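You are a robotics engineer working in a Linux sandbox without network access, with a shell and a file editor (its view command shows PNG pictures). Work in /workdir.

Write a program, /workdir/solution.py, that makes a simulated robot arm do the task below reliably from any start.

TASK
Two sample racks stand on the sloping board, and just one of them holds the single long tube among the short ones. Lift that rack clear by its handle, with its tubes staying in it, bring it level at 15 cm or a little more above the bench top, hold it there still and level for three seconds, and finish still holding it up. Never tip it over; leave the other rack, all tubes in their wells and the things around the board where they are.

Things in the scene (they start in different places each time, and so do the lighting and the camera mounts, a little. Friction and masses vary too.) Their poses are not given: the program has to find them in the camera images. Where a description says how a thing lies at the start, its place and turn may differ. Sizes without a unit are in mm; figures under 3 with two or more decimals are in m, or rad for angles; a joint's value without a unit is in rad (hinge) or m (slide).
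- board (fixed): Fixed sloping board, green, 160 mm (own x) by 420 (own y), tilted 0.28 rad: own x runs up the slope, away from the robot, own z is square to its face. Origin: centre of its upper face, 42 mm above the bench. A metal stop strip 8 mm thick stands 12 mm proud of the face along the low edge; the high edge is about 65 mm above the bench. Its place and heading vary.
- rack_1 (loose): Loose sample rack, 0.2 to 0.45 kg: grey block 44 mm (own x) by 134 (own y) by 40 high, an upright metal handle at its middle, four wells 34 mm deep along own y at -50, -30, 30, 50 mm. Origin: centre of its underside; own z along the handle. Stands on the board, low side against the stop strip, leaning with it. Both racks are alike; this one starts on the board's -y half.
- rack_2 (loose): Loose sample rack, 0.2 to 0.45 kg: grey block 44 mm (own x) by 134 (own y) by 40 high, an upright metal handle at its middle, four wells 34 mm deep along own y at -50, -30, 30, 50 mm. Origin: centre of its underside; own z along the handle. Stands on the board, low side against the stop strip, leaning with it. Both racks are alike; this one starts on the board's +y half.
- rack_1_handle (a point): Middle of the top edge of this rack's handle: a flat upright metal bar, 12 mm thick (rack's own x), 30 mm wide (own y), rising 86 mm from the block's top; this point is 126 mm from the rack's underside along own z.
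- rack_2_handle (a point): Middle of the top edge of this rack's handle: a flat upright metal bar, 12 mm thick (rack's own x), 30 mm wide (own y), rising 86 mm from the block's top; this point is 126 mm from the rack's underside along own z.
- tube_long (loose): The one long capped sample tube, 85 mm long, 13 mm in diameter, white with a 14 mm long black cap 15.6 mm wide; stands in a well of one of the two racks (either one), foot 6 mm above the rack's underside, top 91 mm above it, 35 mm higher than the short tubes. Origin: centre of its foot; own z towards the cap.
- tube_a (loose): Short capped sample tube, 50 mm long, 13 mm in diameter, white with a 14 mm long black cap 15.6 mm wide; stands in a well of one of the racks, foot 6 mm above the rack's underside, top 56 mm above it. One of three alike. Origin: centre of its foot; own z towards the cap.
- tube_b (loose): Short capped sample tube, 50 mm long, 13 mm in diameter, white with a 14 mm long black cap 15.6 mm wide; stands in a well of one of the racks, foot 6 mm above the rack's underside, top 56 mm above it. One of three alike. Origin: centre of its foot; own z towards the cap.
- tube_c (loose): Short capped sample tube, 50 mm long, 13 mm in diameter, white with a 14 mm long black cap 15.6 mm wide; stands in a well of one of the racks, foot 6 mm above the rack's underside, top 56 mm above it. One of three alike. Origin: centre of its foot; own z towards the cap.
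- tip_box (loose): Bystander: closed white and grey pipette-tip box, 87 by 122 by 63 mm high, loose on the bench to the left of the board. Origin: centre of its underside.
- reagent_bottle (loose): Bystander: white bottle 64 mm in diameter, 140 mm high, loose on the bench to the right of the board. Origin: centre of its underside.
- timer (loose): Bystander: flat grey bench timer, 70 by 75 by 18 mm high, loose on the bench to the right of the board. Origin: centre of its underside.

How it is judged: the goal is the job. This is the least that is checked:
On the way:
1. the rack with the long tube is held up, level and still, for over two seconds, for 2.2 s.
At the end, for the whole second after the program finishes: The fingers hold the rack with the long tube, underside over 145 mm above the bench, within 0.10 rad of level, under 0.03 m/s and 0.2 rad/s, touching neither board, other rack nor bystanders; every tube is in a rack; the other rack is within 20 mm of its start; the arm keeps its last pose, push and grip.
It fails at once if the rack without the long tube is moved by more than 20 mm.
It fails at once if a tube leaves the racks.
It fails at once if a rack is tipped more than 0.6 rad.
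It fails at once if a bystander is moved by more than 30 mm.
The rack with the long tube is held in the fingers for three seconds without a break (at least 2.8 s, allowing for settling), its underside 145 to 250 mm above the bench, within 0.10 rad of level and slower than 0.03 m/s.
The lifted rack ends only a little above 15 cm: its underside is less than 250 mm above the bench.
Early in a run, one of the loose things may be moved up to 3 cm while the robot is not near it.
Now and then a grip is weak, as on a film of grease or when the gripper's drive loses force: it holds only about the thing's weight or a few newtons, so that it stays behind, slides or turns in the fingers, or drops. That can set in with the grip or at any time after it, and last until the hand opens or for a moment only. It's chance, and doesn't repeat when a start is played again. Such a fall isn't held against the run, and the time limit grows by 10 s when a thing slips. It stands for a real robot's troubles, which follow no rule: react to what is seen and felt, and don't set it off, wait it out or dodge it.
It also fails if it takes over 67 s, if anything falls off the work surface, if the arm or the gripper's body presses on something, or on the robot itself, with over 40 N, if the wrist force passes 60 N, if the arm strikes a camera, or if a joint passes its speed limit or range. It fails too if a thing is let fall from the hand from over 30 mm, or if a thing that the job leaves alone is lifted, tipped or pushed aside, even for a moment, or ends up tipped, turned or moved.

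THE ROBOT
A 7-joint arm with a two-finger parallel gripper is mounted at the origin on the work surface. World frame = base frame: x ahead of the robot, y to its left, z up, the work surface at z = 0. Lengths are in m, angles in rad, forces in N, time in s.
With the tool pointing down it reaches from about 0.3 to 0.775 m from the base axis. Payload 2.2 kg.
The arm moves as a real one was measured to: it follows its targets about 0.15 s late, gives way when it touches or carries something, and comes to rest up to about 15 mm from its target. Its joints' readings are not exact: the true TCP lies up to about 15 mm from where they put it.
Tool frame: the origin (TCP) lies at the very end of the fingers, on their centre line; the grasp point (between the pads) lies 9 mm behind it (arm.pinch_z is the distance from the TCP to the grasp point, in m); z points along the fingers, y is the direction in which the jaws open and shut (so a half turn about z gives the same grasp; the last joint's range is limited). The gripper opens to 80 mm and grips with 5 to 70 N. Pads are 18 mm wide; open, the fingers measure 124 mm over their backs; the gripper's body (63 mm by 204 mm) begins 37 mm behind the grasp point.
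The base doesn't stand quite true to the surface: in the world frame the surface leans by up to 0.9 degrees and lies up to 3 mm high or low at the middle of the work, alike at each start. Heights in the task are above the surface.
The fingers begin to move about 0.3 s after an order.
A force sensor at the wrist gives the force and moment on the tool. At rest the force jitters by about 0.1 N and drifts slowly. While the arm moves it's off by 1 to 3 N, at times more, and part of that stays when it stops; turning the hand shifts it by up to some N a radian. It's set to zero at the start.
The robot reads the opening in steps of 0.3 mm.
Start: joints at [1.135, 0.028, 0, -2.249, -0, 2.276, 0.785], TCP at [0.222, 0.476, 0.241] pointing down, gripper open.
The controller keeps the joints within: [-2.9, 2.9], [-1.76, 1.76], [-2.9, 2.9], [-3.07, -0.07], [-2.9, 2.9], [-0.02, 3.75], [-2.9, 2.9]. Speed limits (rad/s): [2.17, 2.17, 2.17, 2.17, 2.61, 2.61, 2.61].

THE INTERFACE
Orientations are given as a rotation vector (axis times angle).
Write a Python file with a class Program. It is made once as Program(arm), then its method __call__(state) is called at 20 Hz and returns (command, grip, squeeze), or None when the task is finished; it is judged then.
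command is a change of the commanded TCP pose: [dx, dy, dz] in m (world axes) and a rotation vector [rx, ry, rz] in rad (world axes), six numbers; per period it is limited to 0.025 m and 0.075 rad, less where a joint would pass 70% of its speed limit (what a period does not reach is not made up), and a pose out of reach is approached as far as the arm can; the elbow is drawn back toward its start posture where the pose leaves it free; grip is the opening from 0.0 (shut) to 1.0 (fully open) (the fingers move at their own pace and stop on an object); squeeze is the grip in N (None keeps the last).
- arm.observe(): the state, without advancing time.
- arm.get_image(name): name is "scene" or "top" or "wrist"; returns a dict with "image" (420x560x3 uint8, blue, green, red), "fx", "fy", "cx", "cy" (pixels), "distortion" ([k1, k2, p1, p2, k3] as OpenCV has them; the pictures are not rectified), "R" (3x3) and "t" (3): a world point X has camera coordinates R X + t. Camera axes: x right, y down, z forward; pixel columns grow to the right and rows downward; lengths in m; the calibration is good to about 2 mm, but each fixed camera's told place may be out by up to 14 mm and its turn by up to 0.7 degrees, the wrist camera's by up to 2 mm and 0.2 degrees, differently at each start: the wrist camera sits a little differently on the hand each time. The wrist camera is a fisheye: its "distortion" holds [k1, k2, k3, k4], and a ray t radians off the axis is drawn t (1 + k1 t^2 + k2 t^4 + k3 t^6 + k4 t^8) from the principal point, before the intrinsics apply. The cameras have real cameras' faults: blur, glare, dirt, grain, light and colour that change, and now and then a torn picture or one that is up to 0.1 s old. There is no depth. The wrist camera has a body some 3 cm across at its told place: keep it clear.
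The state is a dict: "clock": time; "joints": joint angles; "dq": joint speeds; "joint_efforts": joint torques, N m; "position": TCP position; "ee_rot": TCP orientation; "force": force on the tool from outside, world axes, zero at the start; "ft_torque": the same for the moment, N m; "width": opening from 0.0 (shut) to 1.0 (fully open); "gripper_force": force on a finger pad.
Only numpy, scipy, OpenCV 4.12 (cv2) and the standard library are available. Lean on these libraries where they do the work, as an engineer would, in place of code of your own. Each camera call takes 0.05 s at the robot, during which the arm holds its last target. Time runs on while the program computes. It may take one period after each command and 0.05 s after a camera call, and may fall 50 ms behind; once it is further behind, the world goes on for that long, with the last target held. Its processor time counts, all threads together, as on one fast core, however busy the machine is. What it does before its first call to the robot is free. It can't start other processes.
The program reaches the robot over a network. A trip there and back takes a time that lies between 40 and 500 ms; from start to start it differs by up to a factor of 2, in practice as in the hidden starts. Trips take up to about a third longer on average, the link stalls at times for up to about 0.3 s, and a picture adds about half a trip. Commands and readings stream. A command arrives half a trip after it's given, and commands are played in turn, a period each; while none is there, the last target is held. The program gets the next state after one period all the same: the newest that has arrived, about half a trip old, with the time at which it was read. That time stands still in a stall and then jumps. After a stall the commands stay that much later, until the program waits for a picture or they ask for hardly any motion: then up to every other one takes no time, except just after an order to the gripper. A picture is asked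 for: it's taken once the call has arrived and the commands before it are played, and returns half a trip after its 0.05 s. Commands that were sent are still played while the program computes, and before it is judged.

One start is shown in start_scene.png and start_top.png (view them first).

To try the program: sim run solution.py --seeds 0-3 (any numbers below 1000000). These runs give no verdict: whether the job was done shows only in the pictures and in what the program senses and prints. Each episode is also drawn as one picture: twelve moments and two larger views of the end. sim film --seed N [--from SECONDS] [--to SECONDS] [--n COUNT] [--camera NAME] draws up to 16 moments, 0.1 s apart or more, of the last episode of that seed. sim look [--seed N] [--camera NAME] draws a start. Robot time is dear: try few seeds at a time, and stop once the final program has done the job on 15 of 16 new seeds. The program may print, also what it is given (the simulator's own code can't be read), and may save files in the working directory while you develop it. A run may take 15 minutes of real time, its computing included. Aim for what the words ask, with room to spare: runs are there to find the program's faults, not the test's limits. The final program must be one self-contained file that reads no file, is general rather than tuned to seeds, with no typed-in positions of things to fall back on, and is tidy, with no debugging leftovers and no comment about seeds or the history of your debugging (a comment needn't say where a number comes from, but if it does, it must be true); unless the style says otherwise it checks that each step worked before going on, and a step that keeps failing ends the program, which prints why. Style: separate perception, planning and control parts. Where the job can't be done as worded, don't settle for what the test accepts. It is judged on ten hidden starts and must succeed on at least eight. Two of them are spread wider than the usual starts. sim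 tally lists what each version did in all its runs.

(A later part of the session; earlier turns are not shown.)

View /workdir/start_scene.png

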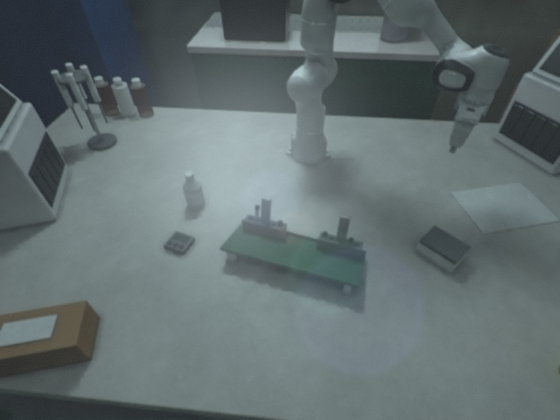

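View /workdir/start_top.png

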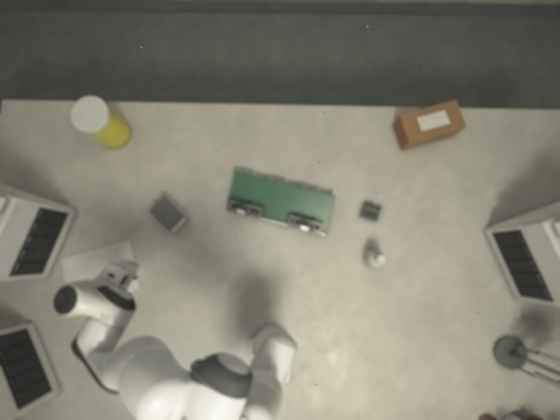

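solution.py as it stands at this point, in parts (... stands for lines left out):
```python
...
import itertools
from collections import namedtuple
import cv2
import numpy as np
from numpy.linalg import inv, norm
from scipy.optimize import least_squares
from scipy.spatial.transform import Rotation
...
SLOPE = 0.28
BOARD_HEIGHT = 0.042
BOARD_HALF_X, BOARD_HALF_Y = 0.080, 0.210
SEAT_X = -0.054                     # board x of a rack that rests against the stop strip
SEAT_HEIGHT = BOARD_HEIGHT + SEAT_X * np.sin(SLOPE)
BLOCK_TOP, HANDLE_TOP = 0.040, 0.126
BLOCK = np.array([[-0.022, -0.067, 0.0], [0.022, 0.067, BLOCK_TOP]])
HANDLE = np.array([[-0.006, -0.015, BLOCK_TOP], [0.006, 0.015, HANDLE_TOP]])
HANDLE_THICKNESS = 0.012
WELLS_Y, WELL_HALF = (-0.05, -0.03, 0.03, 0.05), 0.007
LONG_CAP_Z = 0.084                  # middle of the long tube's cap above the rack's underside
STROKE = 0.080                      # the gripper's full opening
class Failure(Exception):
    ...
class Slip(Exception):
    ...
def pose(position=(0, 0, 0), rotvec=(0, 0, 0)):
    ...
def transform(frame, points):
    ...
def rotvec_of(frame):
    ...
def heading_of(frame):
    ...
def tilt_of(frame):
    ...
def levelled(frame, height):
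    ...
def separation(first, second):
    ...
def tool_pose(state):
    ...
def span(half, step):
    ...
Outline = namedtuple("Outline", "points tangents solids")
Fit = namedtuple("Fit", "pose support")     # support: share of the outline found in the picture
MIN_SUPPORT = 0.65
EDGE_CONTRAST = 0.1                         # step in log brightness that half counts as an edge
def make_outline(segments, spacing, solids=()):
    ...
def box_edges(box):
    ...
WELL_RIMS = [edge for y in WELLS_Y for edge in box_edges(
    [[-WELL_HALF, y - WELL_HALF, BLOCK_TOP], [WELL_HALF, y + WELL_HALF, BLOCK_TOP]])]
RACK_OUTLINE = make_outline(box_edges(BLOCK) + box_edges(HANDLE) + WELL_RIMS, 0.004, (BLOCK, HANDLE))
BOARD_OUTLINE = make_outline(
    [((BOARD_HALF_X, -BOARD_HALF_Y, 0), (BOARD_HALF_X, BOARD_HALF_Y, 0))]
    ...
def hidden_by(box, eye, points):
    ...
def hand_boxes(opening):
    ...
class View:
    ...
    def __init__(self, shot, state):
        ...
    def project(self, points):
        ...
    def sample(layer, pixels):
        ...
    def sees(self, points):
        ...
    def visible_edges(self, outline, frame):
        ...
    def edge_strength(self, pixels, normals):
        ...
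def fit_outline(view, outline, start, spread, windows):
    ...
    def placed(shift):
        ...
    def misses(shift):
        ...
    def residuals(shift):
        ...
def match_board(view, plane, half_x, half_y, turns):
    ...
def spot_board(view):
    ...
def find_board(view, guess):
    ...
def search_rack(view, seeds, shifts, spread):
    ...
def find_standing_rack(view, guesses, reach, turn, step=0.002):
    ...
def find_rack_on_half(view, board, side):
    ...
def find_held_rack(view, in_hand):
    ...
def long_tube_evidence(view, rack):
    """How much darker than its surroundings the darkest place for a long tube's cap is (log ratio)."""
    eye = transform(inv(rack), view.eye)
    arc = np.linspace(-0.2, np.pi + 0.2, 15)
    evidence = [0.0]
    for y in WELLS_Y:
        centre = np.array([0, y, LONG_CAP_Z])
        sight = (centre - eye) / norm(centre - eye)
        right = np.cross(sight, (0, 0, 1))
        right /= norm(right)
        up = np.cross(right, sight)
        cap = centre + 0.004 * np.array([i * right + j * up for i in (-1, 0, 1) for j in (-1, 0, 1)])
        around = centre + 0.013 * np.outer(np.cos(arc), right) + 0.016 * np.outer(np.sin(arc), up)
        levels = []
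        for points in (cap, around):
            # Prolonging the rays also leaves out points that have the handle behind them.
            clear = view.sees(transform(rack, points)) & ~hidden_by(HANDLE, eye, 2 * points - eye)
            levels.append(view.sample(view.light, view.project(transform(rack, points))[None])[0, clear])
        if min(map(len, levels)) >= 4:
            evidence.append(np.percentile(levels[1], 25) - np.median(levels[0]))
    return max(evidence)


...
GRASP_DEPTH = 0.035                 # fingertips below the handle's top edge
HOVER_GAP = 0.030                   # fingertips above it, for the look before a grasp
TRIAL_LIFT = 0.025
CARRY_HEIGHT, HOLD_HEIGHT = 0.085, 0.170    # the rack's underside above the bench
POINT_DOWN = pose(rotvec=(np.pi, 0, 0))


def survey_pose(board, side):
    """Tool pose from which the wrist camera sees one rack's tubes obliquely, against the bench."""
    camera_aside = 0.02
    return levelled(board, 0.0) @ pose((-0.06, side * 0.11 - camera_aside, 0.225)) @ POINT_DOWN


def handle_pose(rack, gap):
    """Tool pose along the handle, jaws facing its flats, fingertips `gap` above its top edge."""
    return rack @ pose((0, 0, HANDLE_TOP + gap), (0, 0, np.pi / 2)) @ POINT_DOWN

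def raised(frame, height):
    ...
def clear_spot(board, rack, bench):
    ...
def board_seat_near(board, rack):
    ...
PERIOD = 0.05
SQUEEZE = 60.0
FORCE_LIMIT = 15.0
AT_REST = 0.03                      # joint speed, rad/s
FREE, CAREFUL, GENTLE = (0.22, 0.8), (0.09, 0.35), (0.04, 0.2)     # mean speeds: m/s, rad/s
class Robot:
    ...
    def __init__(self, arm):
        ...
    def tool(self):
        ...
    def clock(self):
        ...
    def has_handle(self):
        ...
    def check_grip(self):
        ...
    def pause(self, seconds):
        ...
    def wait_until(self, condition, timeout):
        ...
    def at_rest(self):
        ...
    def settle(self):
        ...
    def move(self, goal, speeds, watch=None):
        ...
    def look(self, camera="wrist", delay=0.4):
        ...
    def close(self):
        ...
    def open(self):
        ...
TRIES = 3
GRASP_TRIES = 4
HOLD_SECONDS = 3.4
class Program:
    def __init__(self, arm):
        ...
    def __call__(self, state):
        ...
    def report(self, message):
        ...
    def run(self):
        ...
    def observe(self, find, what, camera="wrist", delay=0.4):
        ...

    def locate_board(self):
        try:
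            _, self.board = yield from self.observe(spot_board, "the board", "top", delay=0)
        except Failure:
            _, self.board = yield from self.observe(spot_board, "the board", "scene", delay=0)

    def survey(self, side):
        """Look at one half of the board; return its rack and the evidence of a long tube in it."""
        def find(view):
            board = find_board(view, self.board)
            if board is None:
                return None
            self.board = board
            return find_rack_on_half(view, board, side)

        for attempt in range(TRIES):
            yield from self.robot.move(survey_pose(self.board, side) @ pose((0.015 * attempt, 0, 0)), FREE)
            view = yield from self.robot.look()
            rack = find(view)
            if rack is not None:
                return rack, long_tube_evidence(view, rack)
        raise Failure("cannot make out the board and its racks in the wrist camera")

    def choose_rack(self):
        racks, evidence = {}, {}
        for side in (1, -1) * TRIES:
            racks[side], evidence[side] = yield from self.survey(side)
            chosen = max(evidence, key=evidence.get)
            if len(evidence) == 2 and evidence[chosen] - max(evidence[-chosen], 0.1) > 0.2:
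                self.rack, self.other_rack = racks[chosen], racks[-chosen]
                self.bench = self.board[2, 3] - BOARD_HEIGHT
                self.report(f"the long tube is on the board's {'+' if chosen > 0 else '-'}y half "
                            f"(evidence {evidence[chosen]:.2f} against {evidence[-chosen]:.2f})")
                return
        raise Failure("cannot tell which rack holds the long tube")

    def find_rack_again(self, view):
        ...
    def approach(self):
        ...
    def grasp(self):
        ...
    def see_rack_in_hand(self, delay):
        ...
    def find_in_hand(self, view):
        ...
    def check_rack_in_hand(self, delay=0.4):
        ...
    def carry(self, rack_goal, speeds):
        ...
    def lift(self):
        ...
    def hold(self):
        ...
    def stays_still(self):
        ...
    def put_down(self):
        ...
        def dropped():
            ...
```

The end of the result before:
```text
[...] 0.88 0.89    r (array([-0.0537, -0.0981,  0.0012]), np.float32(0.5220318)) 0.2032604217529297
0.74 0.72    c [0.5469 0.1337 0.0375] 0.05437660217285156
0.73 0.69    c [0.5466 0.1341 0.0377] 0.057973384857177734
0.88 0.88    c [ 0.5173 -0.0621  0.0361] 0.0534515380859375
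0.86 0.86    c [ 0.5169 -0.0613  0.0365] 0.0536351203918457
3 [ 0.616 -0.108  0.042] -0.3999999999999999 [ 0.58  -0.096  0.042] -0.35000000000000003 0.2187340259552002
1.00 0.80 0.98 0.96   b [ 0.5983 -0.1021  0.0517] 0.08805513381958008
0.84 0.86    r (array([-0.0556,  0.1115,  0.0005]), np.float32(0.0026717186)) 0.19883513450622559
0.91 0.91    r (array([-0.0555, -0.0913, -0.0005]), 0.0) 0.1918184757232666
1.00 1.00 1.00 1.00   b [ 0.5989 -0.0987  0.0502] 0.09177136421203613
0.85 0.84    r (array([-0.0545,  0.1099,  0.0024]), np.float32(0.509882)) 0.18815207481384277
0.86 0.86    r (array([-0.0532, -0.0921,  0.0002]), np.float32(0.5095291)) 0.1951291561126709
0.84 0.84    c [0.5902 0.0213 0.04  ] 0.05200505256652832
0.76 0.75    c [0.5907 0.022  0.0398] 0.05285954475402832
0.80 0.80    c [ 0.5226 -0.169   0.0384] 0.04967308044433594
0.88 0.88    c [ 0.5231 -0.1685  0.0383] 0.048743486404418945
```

```bash
cd /workdir; python3 - <<'E'
s=open('solution.py').read()
s=s.replace('''            # Prolonging the rays also leaves out points that have the handle behind them.
            clear = view.sees(transform(rack, points)) & ~hidden_by(HANDLE, eye, 2 * points - eye)
''','''            # Prolonging the rays also leaves out points that have the rack behind them.
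            clear = view.sees(transform(rack, points))
            for box in RACK_OUTLINE.solids:
                clear &= ~hidden_by(box, eye, 2 * points - eye)
''')
s=s.replace('''def survey_pose(board, side):
    """Tool pose from which the wrist camera sees one rack's tubes obliquely, against the bench."""
    camera_aside = 0.02
    return levelled(board, 0.0) @ pose((-0.06, side * 0.11 - camera_aside, 0.225)) @ POINT_DOWN
''','''def survey_pose(board, y):
    """Tool pose from which the wrist camera sees the tubes at board y obliquely, against the bench."""
    camera_aside = 0.02
    return levelled(board, 0.0) @ pose((-0.055, y - camera_aside, 0.225)) @ POINT_DOWN
''')
a=s.index('    def survey(self, side):'); b=s.index('    def choose_rack')
s=s[:a]+'''    def survey(self, side, rack=None):
        """Look at one half of the board; return its rack and the evidence of a long tube in it."""
        y = side * BOARD_HALF_Y / 2 if rack is None else transform(inv(self.board), rack[:3, 3])[1]
        for aside in (0.0, 0.02, -0.02):
            yield from self.robot.move(survey_pose(self.board, y + aside), FREE)
            view = yield from self.robot.look()
            board = find_board(view, self.board)
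            if board is not None:
                self.board = board
                rack = find_rack_on_half(view, board, side)
                if rack is not None:
                    return rack, long_tube_evidence(view, rack)
        raise Failure("cannot make out the board and its racks in the wrist camera")

'''+s[b:]
s=s.replace("yield from self.survey(side)\n","yield from self.survey(side, racks.get(side))\n")
open('solution.py','w').write(s)
E
cat > dev/show.py <<'E'
import sys,pickle; sys.path.insert(0,'.')
from solution import *
np.set_printoptions(precision=4,suppress=True,linewidth=200)
for f in sys.argv[1:]:
    shots,log,fits,msgs,board,bench=pickle.load(open(f,'rb')); ims=[]; print(f,'bench',bench)
    for i,(n,im,st) in enumerate(shots):
        if n!='wrist': continue
        v=View(im,st); fs=[x for x in fits if x[0]==i and x[1]]
        img=np.clip(im['image']*(120/np.median(im['image'])),0,255).astype(np.uint8)
        if fs:
            T,s=max(fs,key=lambda x:x[3])[2:]
            for p in v.visible_edges(RACK_OUTLINE,T)[1]: cv2.circle(img,tuple(np.round(p).astype(int)),0,(0,255,255),-1)
            E=inv(handle_pose(T,-GRASP_DEPTH))@v.tool
            print(i,'%5.1f'%st['clock'],'s%.2f'%s,T[:3,3],'tilt %.3f'%tilt_of(T),(E[:3,3]*1000).round(1),rotvec_of(E).round(3),'w%.1f'%(st['width']*80),'g%.0f'%st['gripper_force'],st['force'].round(1))
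        cv2.putText(img,'%d %.1f'%(i,st['clock']),(5,20),0,0.6,(0,0,255),2); ims.append(img[:400,60:500] if i>2 else cv2.resize(img,(440,400)))
    ims=ims[:20]
    while len(ims)%5: ims.append(ims[0]*0)
    cv2.imwrite('pics/'+f[5:-4]+'.png',np.vstack([np.hstack(ims[i:i+5]) for i in range(0,len(ims),5)]))
E
python3 dev/mk.py; sim run dev/run.py --seeds 0-3; python3 dev/show.py data/r_*
```

```text
seed 0: ran (27.92 s, 1.26 s of it while the program computed)
  peaks (forces smoothed over 0.04 s; joint_speed as a share of its limit): {'wrist_N': 5.42, 'joint_speed': 0.25}
  printed:
      7.9 s  the long tube is on the board's +y half (evidence 1.67 against 0.01)
     16.7 s  grasped the handle
     26.4 s  held for 3.4 s at 171 mm, 0.006 rad from level
    data/r_1799219168315.pkl
seed 1: ran (44.21 s, 0.73 s of it while the program computed)
  peaks (forces smoothed over 0.04 s; joint_speed as a share of its limit): {'wrist_N': 5.86, 'joint_speed': 0.44}
  printed:
      6.5 s  the long tube is on the board's -y half (evidence 2.05 against 0.02)
     15.0 s  grasped the handle
     20.8 s  slip: the rack moved 6 mm and 0.01 rad in the fingers
     33.3 s  grasped the handle
     42.6 s  held for 3.4 s at 169 mm, 0.007 rad from level
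    data/r_1799219192704.pkl
seed 2: ran (24.45 s, 0.94 s of it while the program computed)
  peaks (forces smoothed over 0.04 s; joint_speed as a share of its limit): {'wrist_N': 4.77, 'joint_speed': 0.27}
  printed:
      6.4 s  the long tube is on the board's +y half (evidence 1.45 against 0.01)
     13.5 s  grasped the handle
     22.9 s  held for 3.4 s at 171 mm, 0.008 rad from level
    data/r_1799219164937.pkl
seed 3: ran (52.52 s, 1.72 s of it while the program computed)
  peaks (forces smoothed over 0.04 s; joint_speed as a share of its limit): {'wrist_N': 17.51, 'joint_speed': 0.33}
  printed:
      6.5 s  the long tube is on the board's +y half (evidence 1.60 against 0.11)
     14.2 s  grasped the handle
     17.7 s  slip: the rack moved 6 mm and 0.03 rad in the fingers
     28.7 s  grasped the handle
     31.6 s  slip: the rack moved 8 mm and 0.11 rad in the fingers
     42.9 s  grasped the handle
     51.0 s  held for 3.4 s at 168 mm, 0.006 rad from level
    data/r_1799219207806.pkl
seed 0 drawn, picture: /workdir/pics/film_10_0.png
seed 1 drawn, picture: /workdir/pics/film_10_1.png
seed 2 drawn, picture: /workdir/pics/film_10_2.png
seed 3 drawn, picture: /workdir/pics/film_10_3.png
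4 run
data/r_1799219164937.pkl bench 0.004688109181648345
1   3.7 s0.94 [0.5433 0.1321 0.0357] tilt 0.291 [ -5.8  61.2 -86.6] [ 0.222 -0.202  1.519] w80.1 g0 [-0.1 -0.3  0.1]
3   6.4 s0.96 [ 0.5117 -0.0637  0.0343] tilt 0.288 [-25.7  54.3 -90.5] [ 0.243 -0.233  1.594] w80.1 g0 [-0.2 -0.2 -0. ]
4   9.6 s0.80 [0.5473 0.1335 0.0373] tilt 0.301 [ -4.2  -7.3 -69.3] [ 0.024 -0.016 -0.005] w80.1 g0 [-0.  -0.2 -0. ]
5  11.4 s0.73 [0.5469 0.1349 0.0374] tilt 0.305 [-0.5 -1.   1.9] [ 0.004 -0.01  -0.016] w80.1 g0 [-0.1 -0.1  0.3]
6  13.5 s0.77 [0.547  0.1354 0.0392] tilt 0.309 [-1.8 -0.6  3.4] [ 0.002 -0.008 -0.01 ] w11.4 g60 [-1.1 -0.3 -1.3]
7  15.2 s0.77 [0.5548 0.139  0.0595] tilt 0.330 [-2.1 -0.5  3.7] [ 0.004 -0.002 -0.013] w11.4 g60 [ 0.  -0.  -3.7]
8  17.4 s0.87 [0.4471 0.1029 0.0901] tilt 0.025 [-1.8 -0.5  3.5] [ 0.006  0.005 -0.015] w11.4 g60 [ 0.1 -0.  -3.7]
9  19.3 s0.83 [0.4441 0.1049 0.1758] tilt 0.008 [-2.  -0.5  4.3] [ 0.007  0.012 -0.014] w11.4 g60 [ 0.  -0.  -3.7]
10  19.8 s0.83 [0.4442 0.1046 0.176 ] tilt 0.011 [-2.  -0.4  4.5] [ 0.008  0.015 -0.015] w11.4 g60 [ 0.   0.1 -3.7]
11  20.4 s0.80 [0.4445 0.1042 0.1745] tilt 0.029 [-3.1 -0.1  3. ] [ 0.017  0.031 -0.016] w11.4 g60 [ 0.1  0.2 -3.6]
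12  21.0 s0.82 [0.4446 0.1041 0.1747] tilt 0.031 [-3.1 -0.1  3.2] [ 0.018  0.033 -0.016] w11.4 g60 [ 0.   0.  -3.7]
13  21.6 s0.82 [0.4446 0.1041 0.1748] tilt 0.032 [-3.2 -0.   3.3] [ 0.018  0.034 -0.016] w11.4 g60 [-0.   0.1 -3.6]
14  22.3 s0.82 [0.4446 0.1041 0.1749] tilt 0.032 [-3.2 -0.   3.4] [ 0.018  0.034 -0.016] w11.4 g60 [ 0.2  0.1 -3.6]
15  22.9 s0.83 [0.4446 0.1041 0.1746] tilt 0.029 [-3.1 -0.1  3.1] [ 0.017  0.032 -0.017] w11.4 g60 [ 0.1  0.1 -3.7]
data/r_1799219168315.pkl bench 0.007424017225327262
2   5.0 s0.91 [0.5862 0.0212 0.0374] tilt 0.283 [-24.2  73.3 -80.8] [ 0.205 -0.204  1.592] w80.1 g0 [ 0.4 -0.6 -0.1]
4   7.9 s0.94 [ 0.518  -0.1704  0.0363] tilt 0.284 [-35.3  52.  -89. ] [ 0.24  -0.243  1.594] w80.1 g0 [ 0.7 -0.5 -0.2]
5  11.3 s0.83 [0.5887 0.0226 0.0402] tilt 0.288 [ -4.5  -6.8 -68. ] [ 0.021 -0.003  0.003] w80.1 g0 [-0.2  0.  -0.2]
6  13.1 s0.76 [0.5882 0.0241 0.0419] tilt 0.294 [-1.8 -0.8  3.6] [ 0.005  0.005 -0.03 ] w80.1 g0 [-0.   0.1  0.2]
7  14.5 s0.80 [0.5885 0.0236 0.0419] tilt 0.298 [0.3 0.8 2. ] [0.001 0.004 0.001] w80.1 g0 [-0.2  0.1  0.1]
8  16.7 s0.77 [0.5875 0.0243 0.0455] tilt 0.289 [-1.8  0.2  5.7] [-0.012  0.02  -0.009] w11.4 g60 [-0.5  0.3 -3.6]
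9  18.4 s0.82 [0.5967 0.0251 0.0643] tilt 0.314 [-0.9 -0.5  3. ] [-0.006  0.007 -0.006] w11.4 g60 [ 0.1  0.2 -4.2]
10  20.6 s0.81 [ 0.4824 -0.0031  0.0922] tilt 0.045 [-1.7 -0.3  2. ] [ 0.007  0.033 -0.005] w11.4 g60 [ 0.1 -0.1 -4.3]
11  22.7 s0.85 [0.4793 0.0006 0.178 ] tilt 0.006 [-1.7 -0.3  1.9] [ 0.008  0.038 -0.004] w11.4 g60 [ 0.2  0.2 -4.2]
12  23.4 s0.80 [0.4793 0.0007 0.1779] tilt 0.006 [-1.6 -0.3  1.8] [ 0.008  0.036 -0.004] w11.4 g60 [ 0.1  0.2 -4.2]
13  24.1 s0.83 [0.4793 0.0005 0.1782] tilt 0.008 [-1.7 -0.3  2.1] [ 0.009  0.039 -0.004] w11.4 g60 [ 0.   0.2 -4.3]
14  24.8 s0.81 [0.4793 0.0006 0.178 ] tilt 0.007 [-1.7 -0.3  1.9] [ 0.008  0.038 -0.004] w11.4 g60 [ 0.   0.1 -4.3]
15  25.5 s0.83 [0.4793 0.0005 0.178 ] tilt 0.007 [-1.7 -0.3  1.9] [ 0.008  0.039 -0.004] w11.4 g60 [ 0.1  0.2 -4.3]
16  26.4 s0.81 [0.4793 0.0005 0.1781] tilt 0.007 [-1.7 -0.3  2. ] [ 0.008  0.039 -0.005] w11.4 g60 [ 0.   0.2 -4.2]
data/r_1799219192704.pkl bench 0.007630342741164441
2   4.1 s0.94 [0.5929 0.2178 0.0376] tilt 0.292 [ -1.3  46.7 -88.6] [ 0.23  -0.186  1.512] w80.1 g0 [-0.3  0.1 -0.2]
3   6.5 s0.90 [ 0.6204 -0.0078  0.0375] tilt 0.291 [-14.1  49.8 -88.3] [ 0.241 -0.22   1.599] w80.1 g0 [-0.2 -0.2 -0. ]
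4   9.8 s0.81 [ 0.6211 -0.0059  0.0409] tilt 0.297 [ -3.8  -0.6 -61. ] [ 0.031 -0.02  -0.011] w80.1 g0 [0.1 0.3 0.1]
5  11.6 s0.74 [ 0.6209 -0.0043  0.0394] tilt 0.288 [-0.6 -5.8 -5.6] [-0.015  0.    -0.009] w80.1 g0 [0.1 0.1 0.1]
6  12.8 s0.70 [ 0.6205 -0.0045  0.042 ] tilt 0.297 [-1.8  1.2  1.3] [-0.01   0.007  0.006] w80.1 g0 [-0.1  0.4  0.3]
7  15.0 s0.82 [ 0.6213 -0.0048  0.0427] tilt 0.319 [-2.5  2.1  1.8] [0.011 0.02  0.001] w11.4 g60 [-0.3  0.3  0.1]
8  16.5 s0.79 [ 0.6296 -0.0047  0.0596] tilt 0.329 [-1.5  1.3 -1.1] [0.013 0.006 0.002] w11.4 g60 [ 0.   0.2 -2.4]
9  18.7 s0.84 [0.5263 0.0323 0.0921] tilt 0.016 [-1.5  1.3 -1.5] [0.017 0.031 0.003] w11.4 g60 [ 0.3  0.2 -2.4]
10  20.8 s0.79 [0.5199 0.0313 0.1759] tilt 0.013 [-1.7  1.4 -3.7] [0.017 0.032 0.002] w11.4 g60 [ 0.2  0.2 -2.5]
11  26.8 s0.80 [0.5215 0.0339 0.0083] tilt 0.019 [-2.3  1.9 -7.2] [ 0.049  0.039 -0.001] w80.1 g0 [ 0.2  0.2 -0. ]
12  28.1 s0.92 [0.5216 0.033  0.0079] tilt 0.020 [  1.7   2.1 -63.8] [-0.027  0.027 -0.02 ] w80.1 g0 [0.3 0.2 0.1]
13  29.9 s0.82 [0.522  0.0338 0.008 ] tilt 0.034 [-1.4 -3.3  0.9] [ 0.027  0.01  -0.001] w80.1 g0 [0.2 0.2 0. ]
14  31.2 s0.79 [0.5224 0.0334 0.0072] tilt 0.044 [-0.8  1.3 -1.6] [0.012 0.009 0.   ] w80.1 g0 [0.2 0.3 0.1]
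15  33.3 s0.86 [0.5227 0.0332 0.0097] tilt 0.055 [-1.8  1.   0.9] [0.012 0.023 0.001] w11.4 g60 [-0.2  0.1 -0.2]
16  35.0 s0.85 [0.532  0.0339 0.0293] tilt 0.083 [-2.1  1.2  1.2] [0.016 0.028 0.001] w11.4 g60 [ 0.2  0.1 -2.4]
17  36.7 s0.86 [0.5198 0.0293 0.0944] tilt 0.028 [-2.   1.2  1.6] [ 0.015  0.026 -0.   ] w11.4 g60 [ 0.2 -0.  -2.4]
18  38.7 s0.82 [0.5228 0.0328 0.1765] tilt 0.007 [-2.2  1.3  2.3] [ 0.016  0.03  -0.002] w11.4 g60 [ 0.4  0.1 -2.5]
19  39.3 s0.82 [0.5228 0.0329 0.1766] tilt 0.006 [-2.2  1.3  2.3] [ 0.016  0.029 -0.002] w11.4 g60 [ 0.4  0.1 -2.4]
20  40.0 s0.82 [0.5228 0.0328 0.1768] tilt 0.008 [-2.3  1.3  2.5] [ 0.016  0.031 -0.001] w11.4 g60 [ 0.3  0.1 -2.4]
21  40.6 s0.82 [0.5229 0.0327 0.1768] tilt 0.009 [-2.3  1.3  2.6] [ 0.017  0.032 -0.002] w11.4 g60 [ 0.3  0.1 -2.4]
22  41.3 s0.82 [0.5229 0.0327 0.177 ] tilt 0.011 [-2.4  1.4  2.7] [ 0.018  0.034 -0.001] w11.4 g60 [ 0.3  0.1 -2.4]
23  42.0 s0.79 [0.523  0.0327 0.1771] tilt 0.010 [-2.4  1.4  2.8] [ 0.019  0.033 -0.   ] w11.4 g60 [ 0.3  0.1 -2.4]
24  42.6 s0.82 [0.523  0.0327 0.1777] tilt 0.010 [-2.3  1.4  3.4] [ 0.019  0.032 -0.   ] w11.4 g60 [ 0.3 -0.  -2.4]
data/r_1799219207806.pkl bench 0.004871171184236467
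2   4.1 s0.87 [0.5364 0.0754 0.0371] tilt 0.311 [-44.1  53.5 -87.4] [ 0.236 -0.23   1.517] w80.1 g0 [-0.1 -0.  -0.2]
4   6.5 s0.95 [ 0.5976 -0.1527  0.0393] tilt 0.274 [-17.6  48.2 -86.7] [ 0.222 -0.198  1.557] w80.1 g0 [-0.1 -0.1 -0.1]
5   9.6 s0.84 [0.5376 0.0799 0.0379] tilt 0.310 [ -4.6  -2.5 -63.4] [ 0.041 -0.017  0.005] w80.1 g0 [-0.3 -0.2 -0.2]
6  11.1 s0.75 [0.5365 0.0814 0.0383] tilt 0.300 [-0.1 -4.4 -2.2] [-0.017  0.011 -0.005] w80.1 g0 [-0.   0.1 -0.3]
7  12.3 s0.73 [0.5366 0.0813 0.0391] tilt 0.307 [-1.2  1.1 -2.2] [-0.017  0.011 -0.019] w80.1 g0 [-0.1  0.  -0.3]
8  14.2 s0.70 [0.5347 0.0811 0.0448] tilt 0.313 [-2.   1.5  4.1] [-0.011  0.024 -0.018] w11.4 g59 [-1.  -0.6  0.7]
9  15.6 s0.73 [0.5419 0.0828 0.0606] tilt 0.326 [-1.8  0.9  1.7] [ 0.     0.021 -0.009] w11.4 g59 [ 0.   0.1 -4.3]
10  17.7 s0.74 [ 0.465  -0.0116  0.0861] tilt 0.025 [ 0.4  0.1 -0.9] [ 0.004 -0.003 -0.004] w11.4 g59 [-0.1 -0.  -4.1]
11  23.1 s0.75 [ 0.4669 -0.0162  0.0077] tilt 0.039 [ 0.3  1.5 -3.3] [ 0.031  0.021 -0.01 ] w80.1 g0 [-0.   0.1 -0.2]
12  24.2 s0.82 [ 0.4663 -0.0169  0.0079] tilt 0.029 [  1.    2.2 -63.5] [-0.032 -0.007 -0.013] w80.1 g0 [ 0.   0.  -0.2]
13  25.7 s0.68 [ 0.4663 -0.0162  0.0106] tilt 0.035 [-0.2 -3.4  3.4] [0.021 0.007 0.004] w80.1 g0 [-0.1  0.2 -0.3]
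14  26.9 s0.75 [ 0.4664 -0.0159  0.0084] tilt 0.031 [-1.2 -0.  -0.1] [ 0.004 -0.003 -0.004] w80.1 g0 [ 0.   0.1 -0.2]
15  28.7 s0.80 [ 0.4674 -0.016   0.009 ] tilt 0.046 [-2.1 -0.3  0.5] [ 0.011  0.011 -0.008] w11.4 g60 [-0.1 -0.2 -2.6]
16  30.1 s0.75 [ 0.4761 -0.0163  0.031 ] tilt 0.080 [-2.6 -0.2  1.3] [ 0.016  0.022 -0.01 ] w11.4 g60 [ 0.1  0.  -4. ]
17  31.6 s0.67 [ 0.4658 -0.0222  0.0978] tilt 0.124 [-7.5 -0.1  7. ] [ 0.022  0.123 -0.   ] w11.4 g60 [ 0.1  0.1 -4.2]
18  37.2 s0.73 [ 0.4687 -0.0118  0.0087] tilt 0.005 [-8.8 -3.4  7.8] [ 0.03   0.131 -0.015] w80.1 g0 [-0.1  0.1 -0.1]
19  38.4 s0.77 [ 0.4693 -0.0128  0.0085] tilt 0.015 [  1.5   5.4 -66. ] [-0.017  0.013 -0.018] w80.1 g0 [ 0.1  0.1 -0. ]
20  40.0 s0.76 [ 0.4696 -0.0119  0.0086] tilt 0.019 [-1.7 -3.7  1.6] [ 0.019  0.015 -0.003] w80.1 g0 [-0.2 -0.1  0.1]
21  41.1 s0.78 [ 0.4702 -0.012   0.0075] tilt 0.035 [-1.7  1.2 -1. ] [ 0.012  0.016 -0.003] w80.1 g0 [-0.2  0.  -0.1]
22  42.9 s0.74 [ 0.4721 -0.012   0.0088] tilt 0.050 [-2.2  0.3  0.4] [ 0.022  0.026 -0.004] w11.4 g60 [-0.1  0.  -2. ]
23  44.3 s0.73 [ 0.4801 -0.0123  0.0299] tilt 0.078 [-2.9 -0.1  1.7] [ 0.017  0.037 -0.006] w11.4 g60 [-0.  0. -4.]
24  45.8 s0.76 [ 0.4679 -0.0144  0.0947] tilt 0.012 [-2.4  0.3  3.7] [0.021 0.023 0.003] w11.4 g60 [ 0.   0.1 -4. ]
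25  47.5 s0.69 [ 0.4699 -0.0121  0.1729] tilt 0.006 [-2.4  0.1  3.9] [0.015 0.02  0.004] w11.4 g60 [ 0.1  0.  -4.2]
26  48.0 s0.69 [ 0.4698 -0.0121  0.1729] tilt 0.007 [-2.4  0.1  3.9] [0.015 0.019 0.004] w11.4 g60 [ 0.1 -0.1 -4. ]
27  48.6 s0.71 [ 0.4696 -0.0122  0.1733] tilt 0.013 [-2.6 -0.2  4.3] [0.008 0.022 0.004] w11.4 g60 [ 0.1  0.  -4.2]
28  49.1 s0.68 [ 0.4695 -0.0122  0.1732] tilt 0.015 [-2.5 -0.3  4.2] [0.007 0.021 0.004] w11.4 g60 [ 0.1  0.  -4.1]
29  49.6 s0.71 [ 0.4696 -0.0123  0.1731] tilt 0.015 [-2.4 -0.3  4.1] [0.007 0.021 0.004] w11.4 g60 [ 0.1 -0.  -4.1]
30  50.1 s0.69 [ 0.4695 -0.0123  0.173 ] tilt 0.015 [-2.4 -0.3  4. ] [0.006 0.021 0.003] w11.4 g60 [ 0.1 -0.  -4. ]
31  50.6 s0.71 [ 0.47   -0.012   0.1726] tilt 0.005 [-2.1  0.3  3.5] [0.019 0.016 0.003] w11.4 g60 [ 0.1  0.  -4. ]
32  51.0 s0.71 [ 0.47   -0.012   0.1727] tilt 0.003 [-2.2  0.3  3.7] [0.019 0.017 0.004] w11.4 g60 [ 0.2 -0.  -3.9]
```

View /workdir/pics/r_1799219207806.png

View /workdir/pics/film_10_3.png

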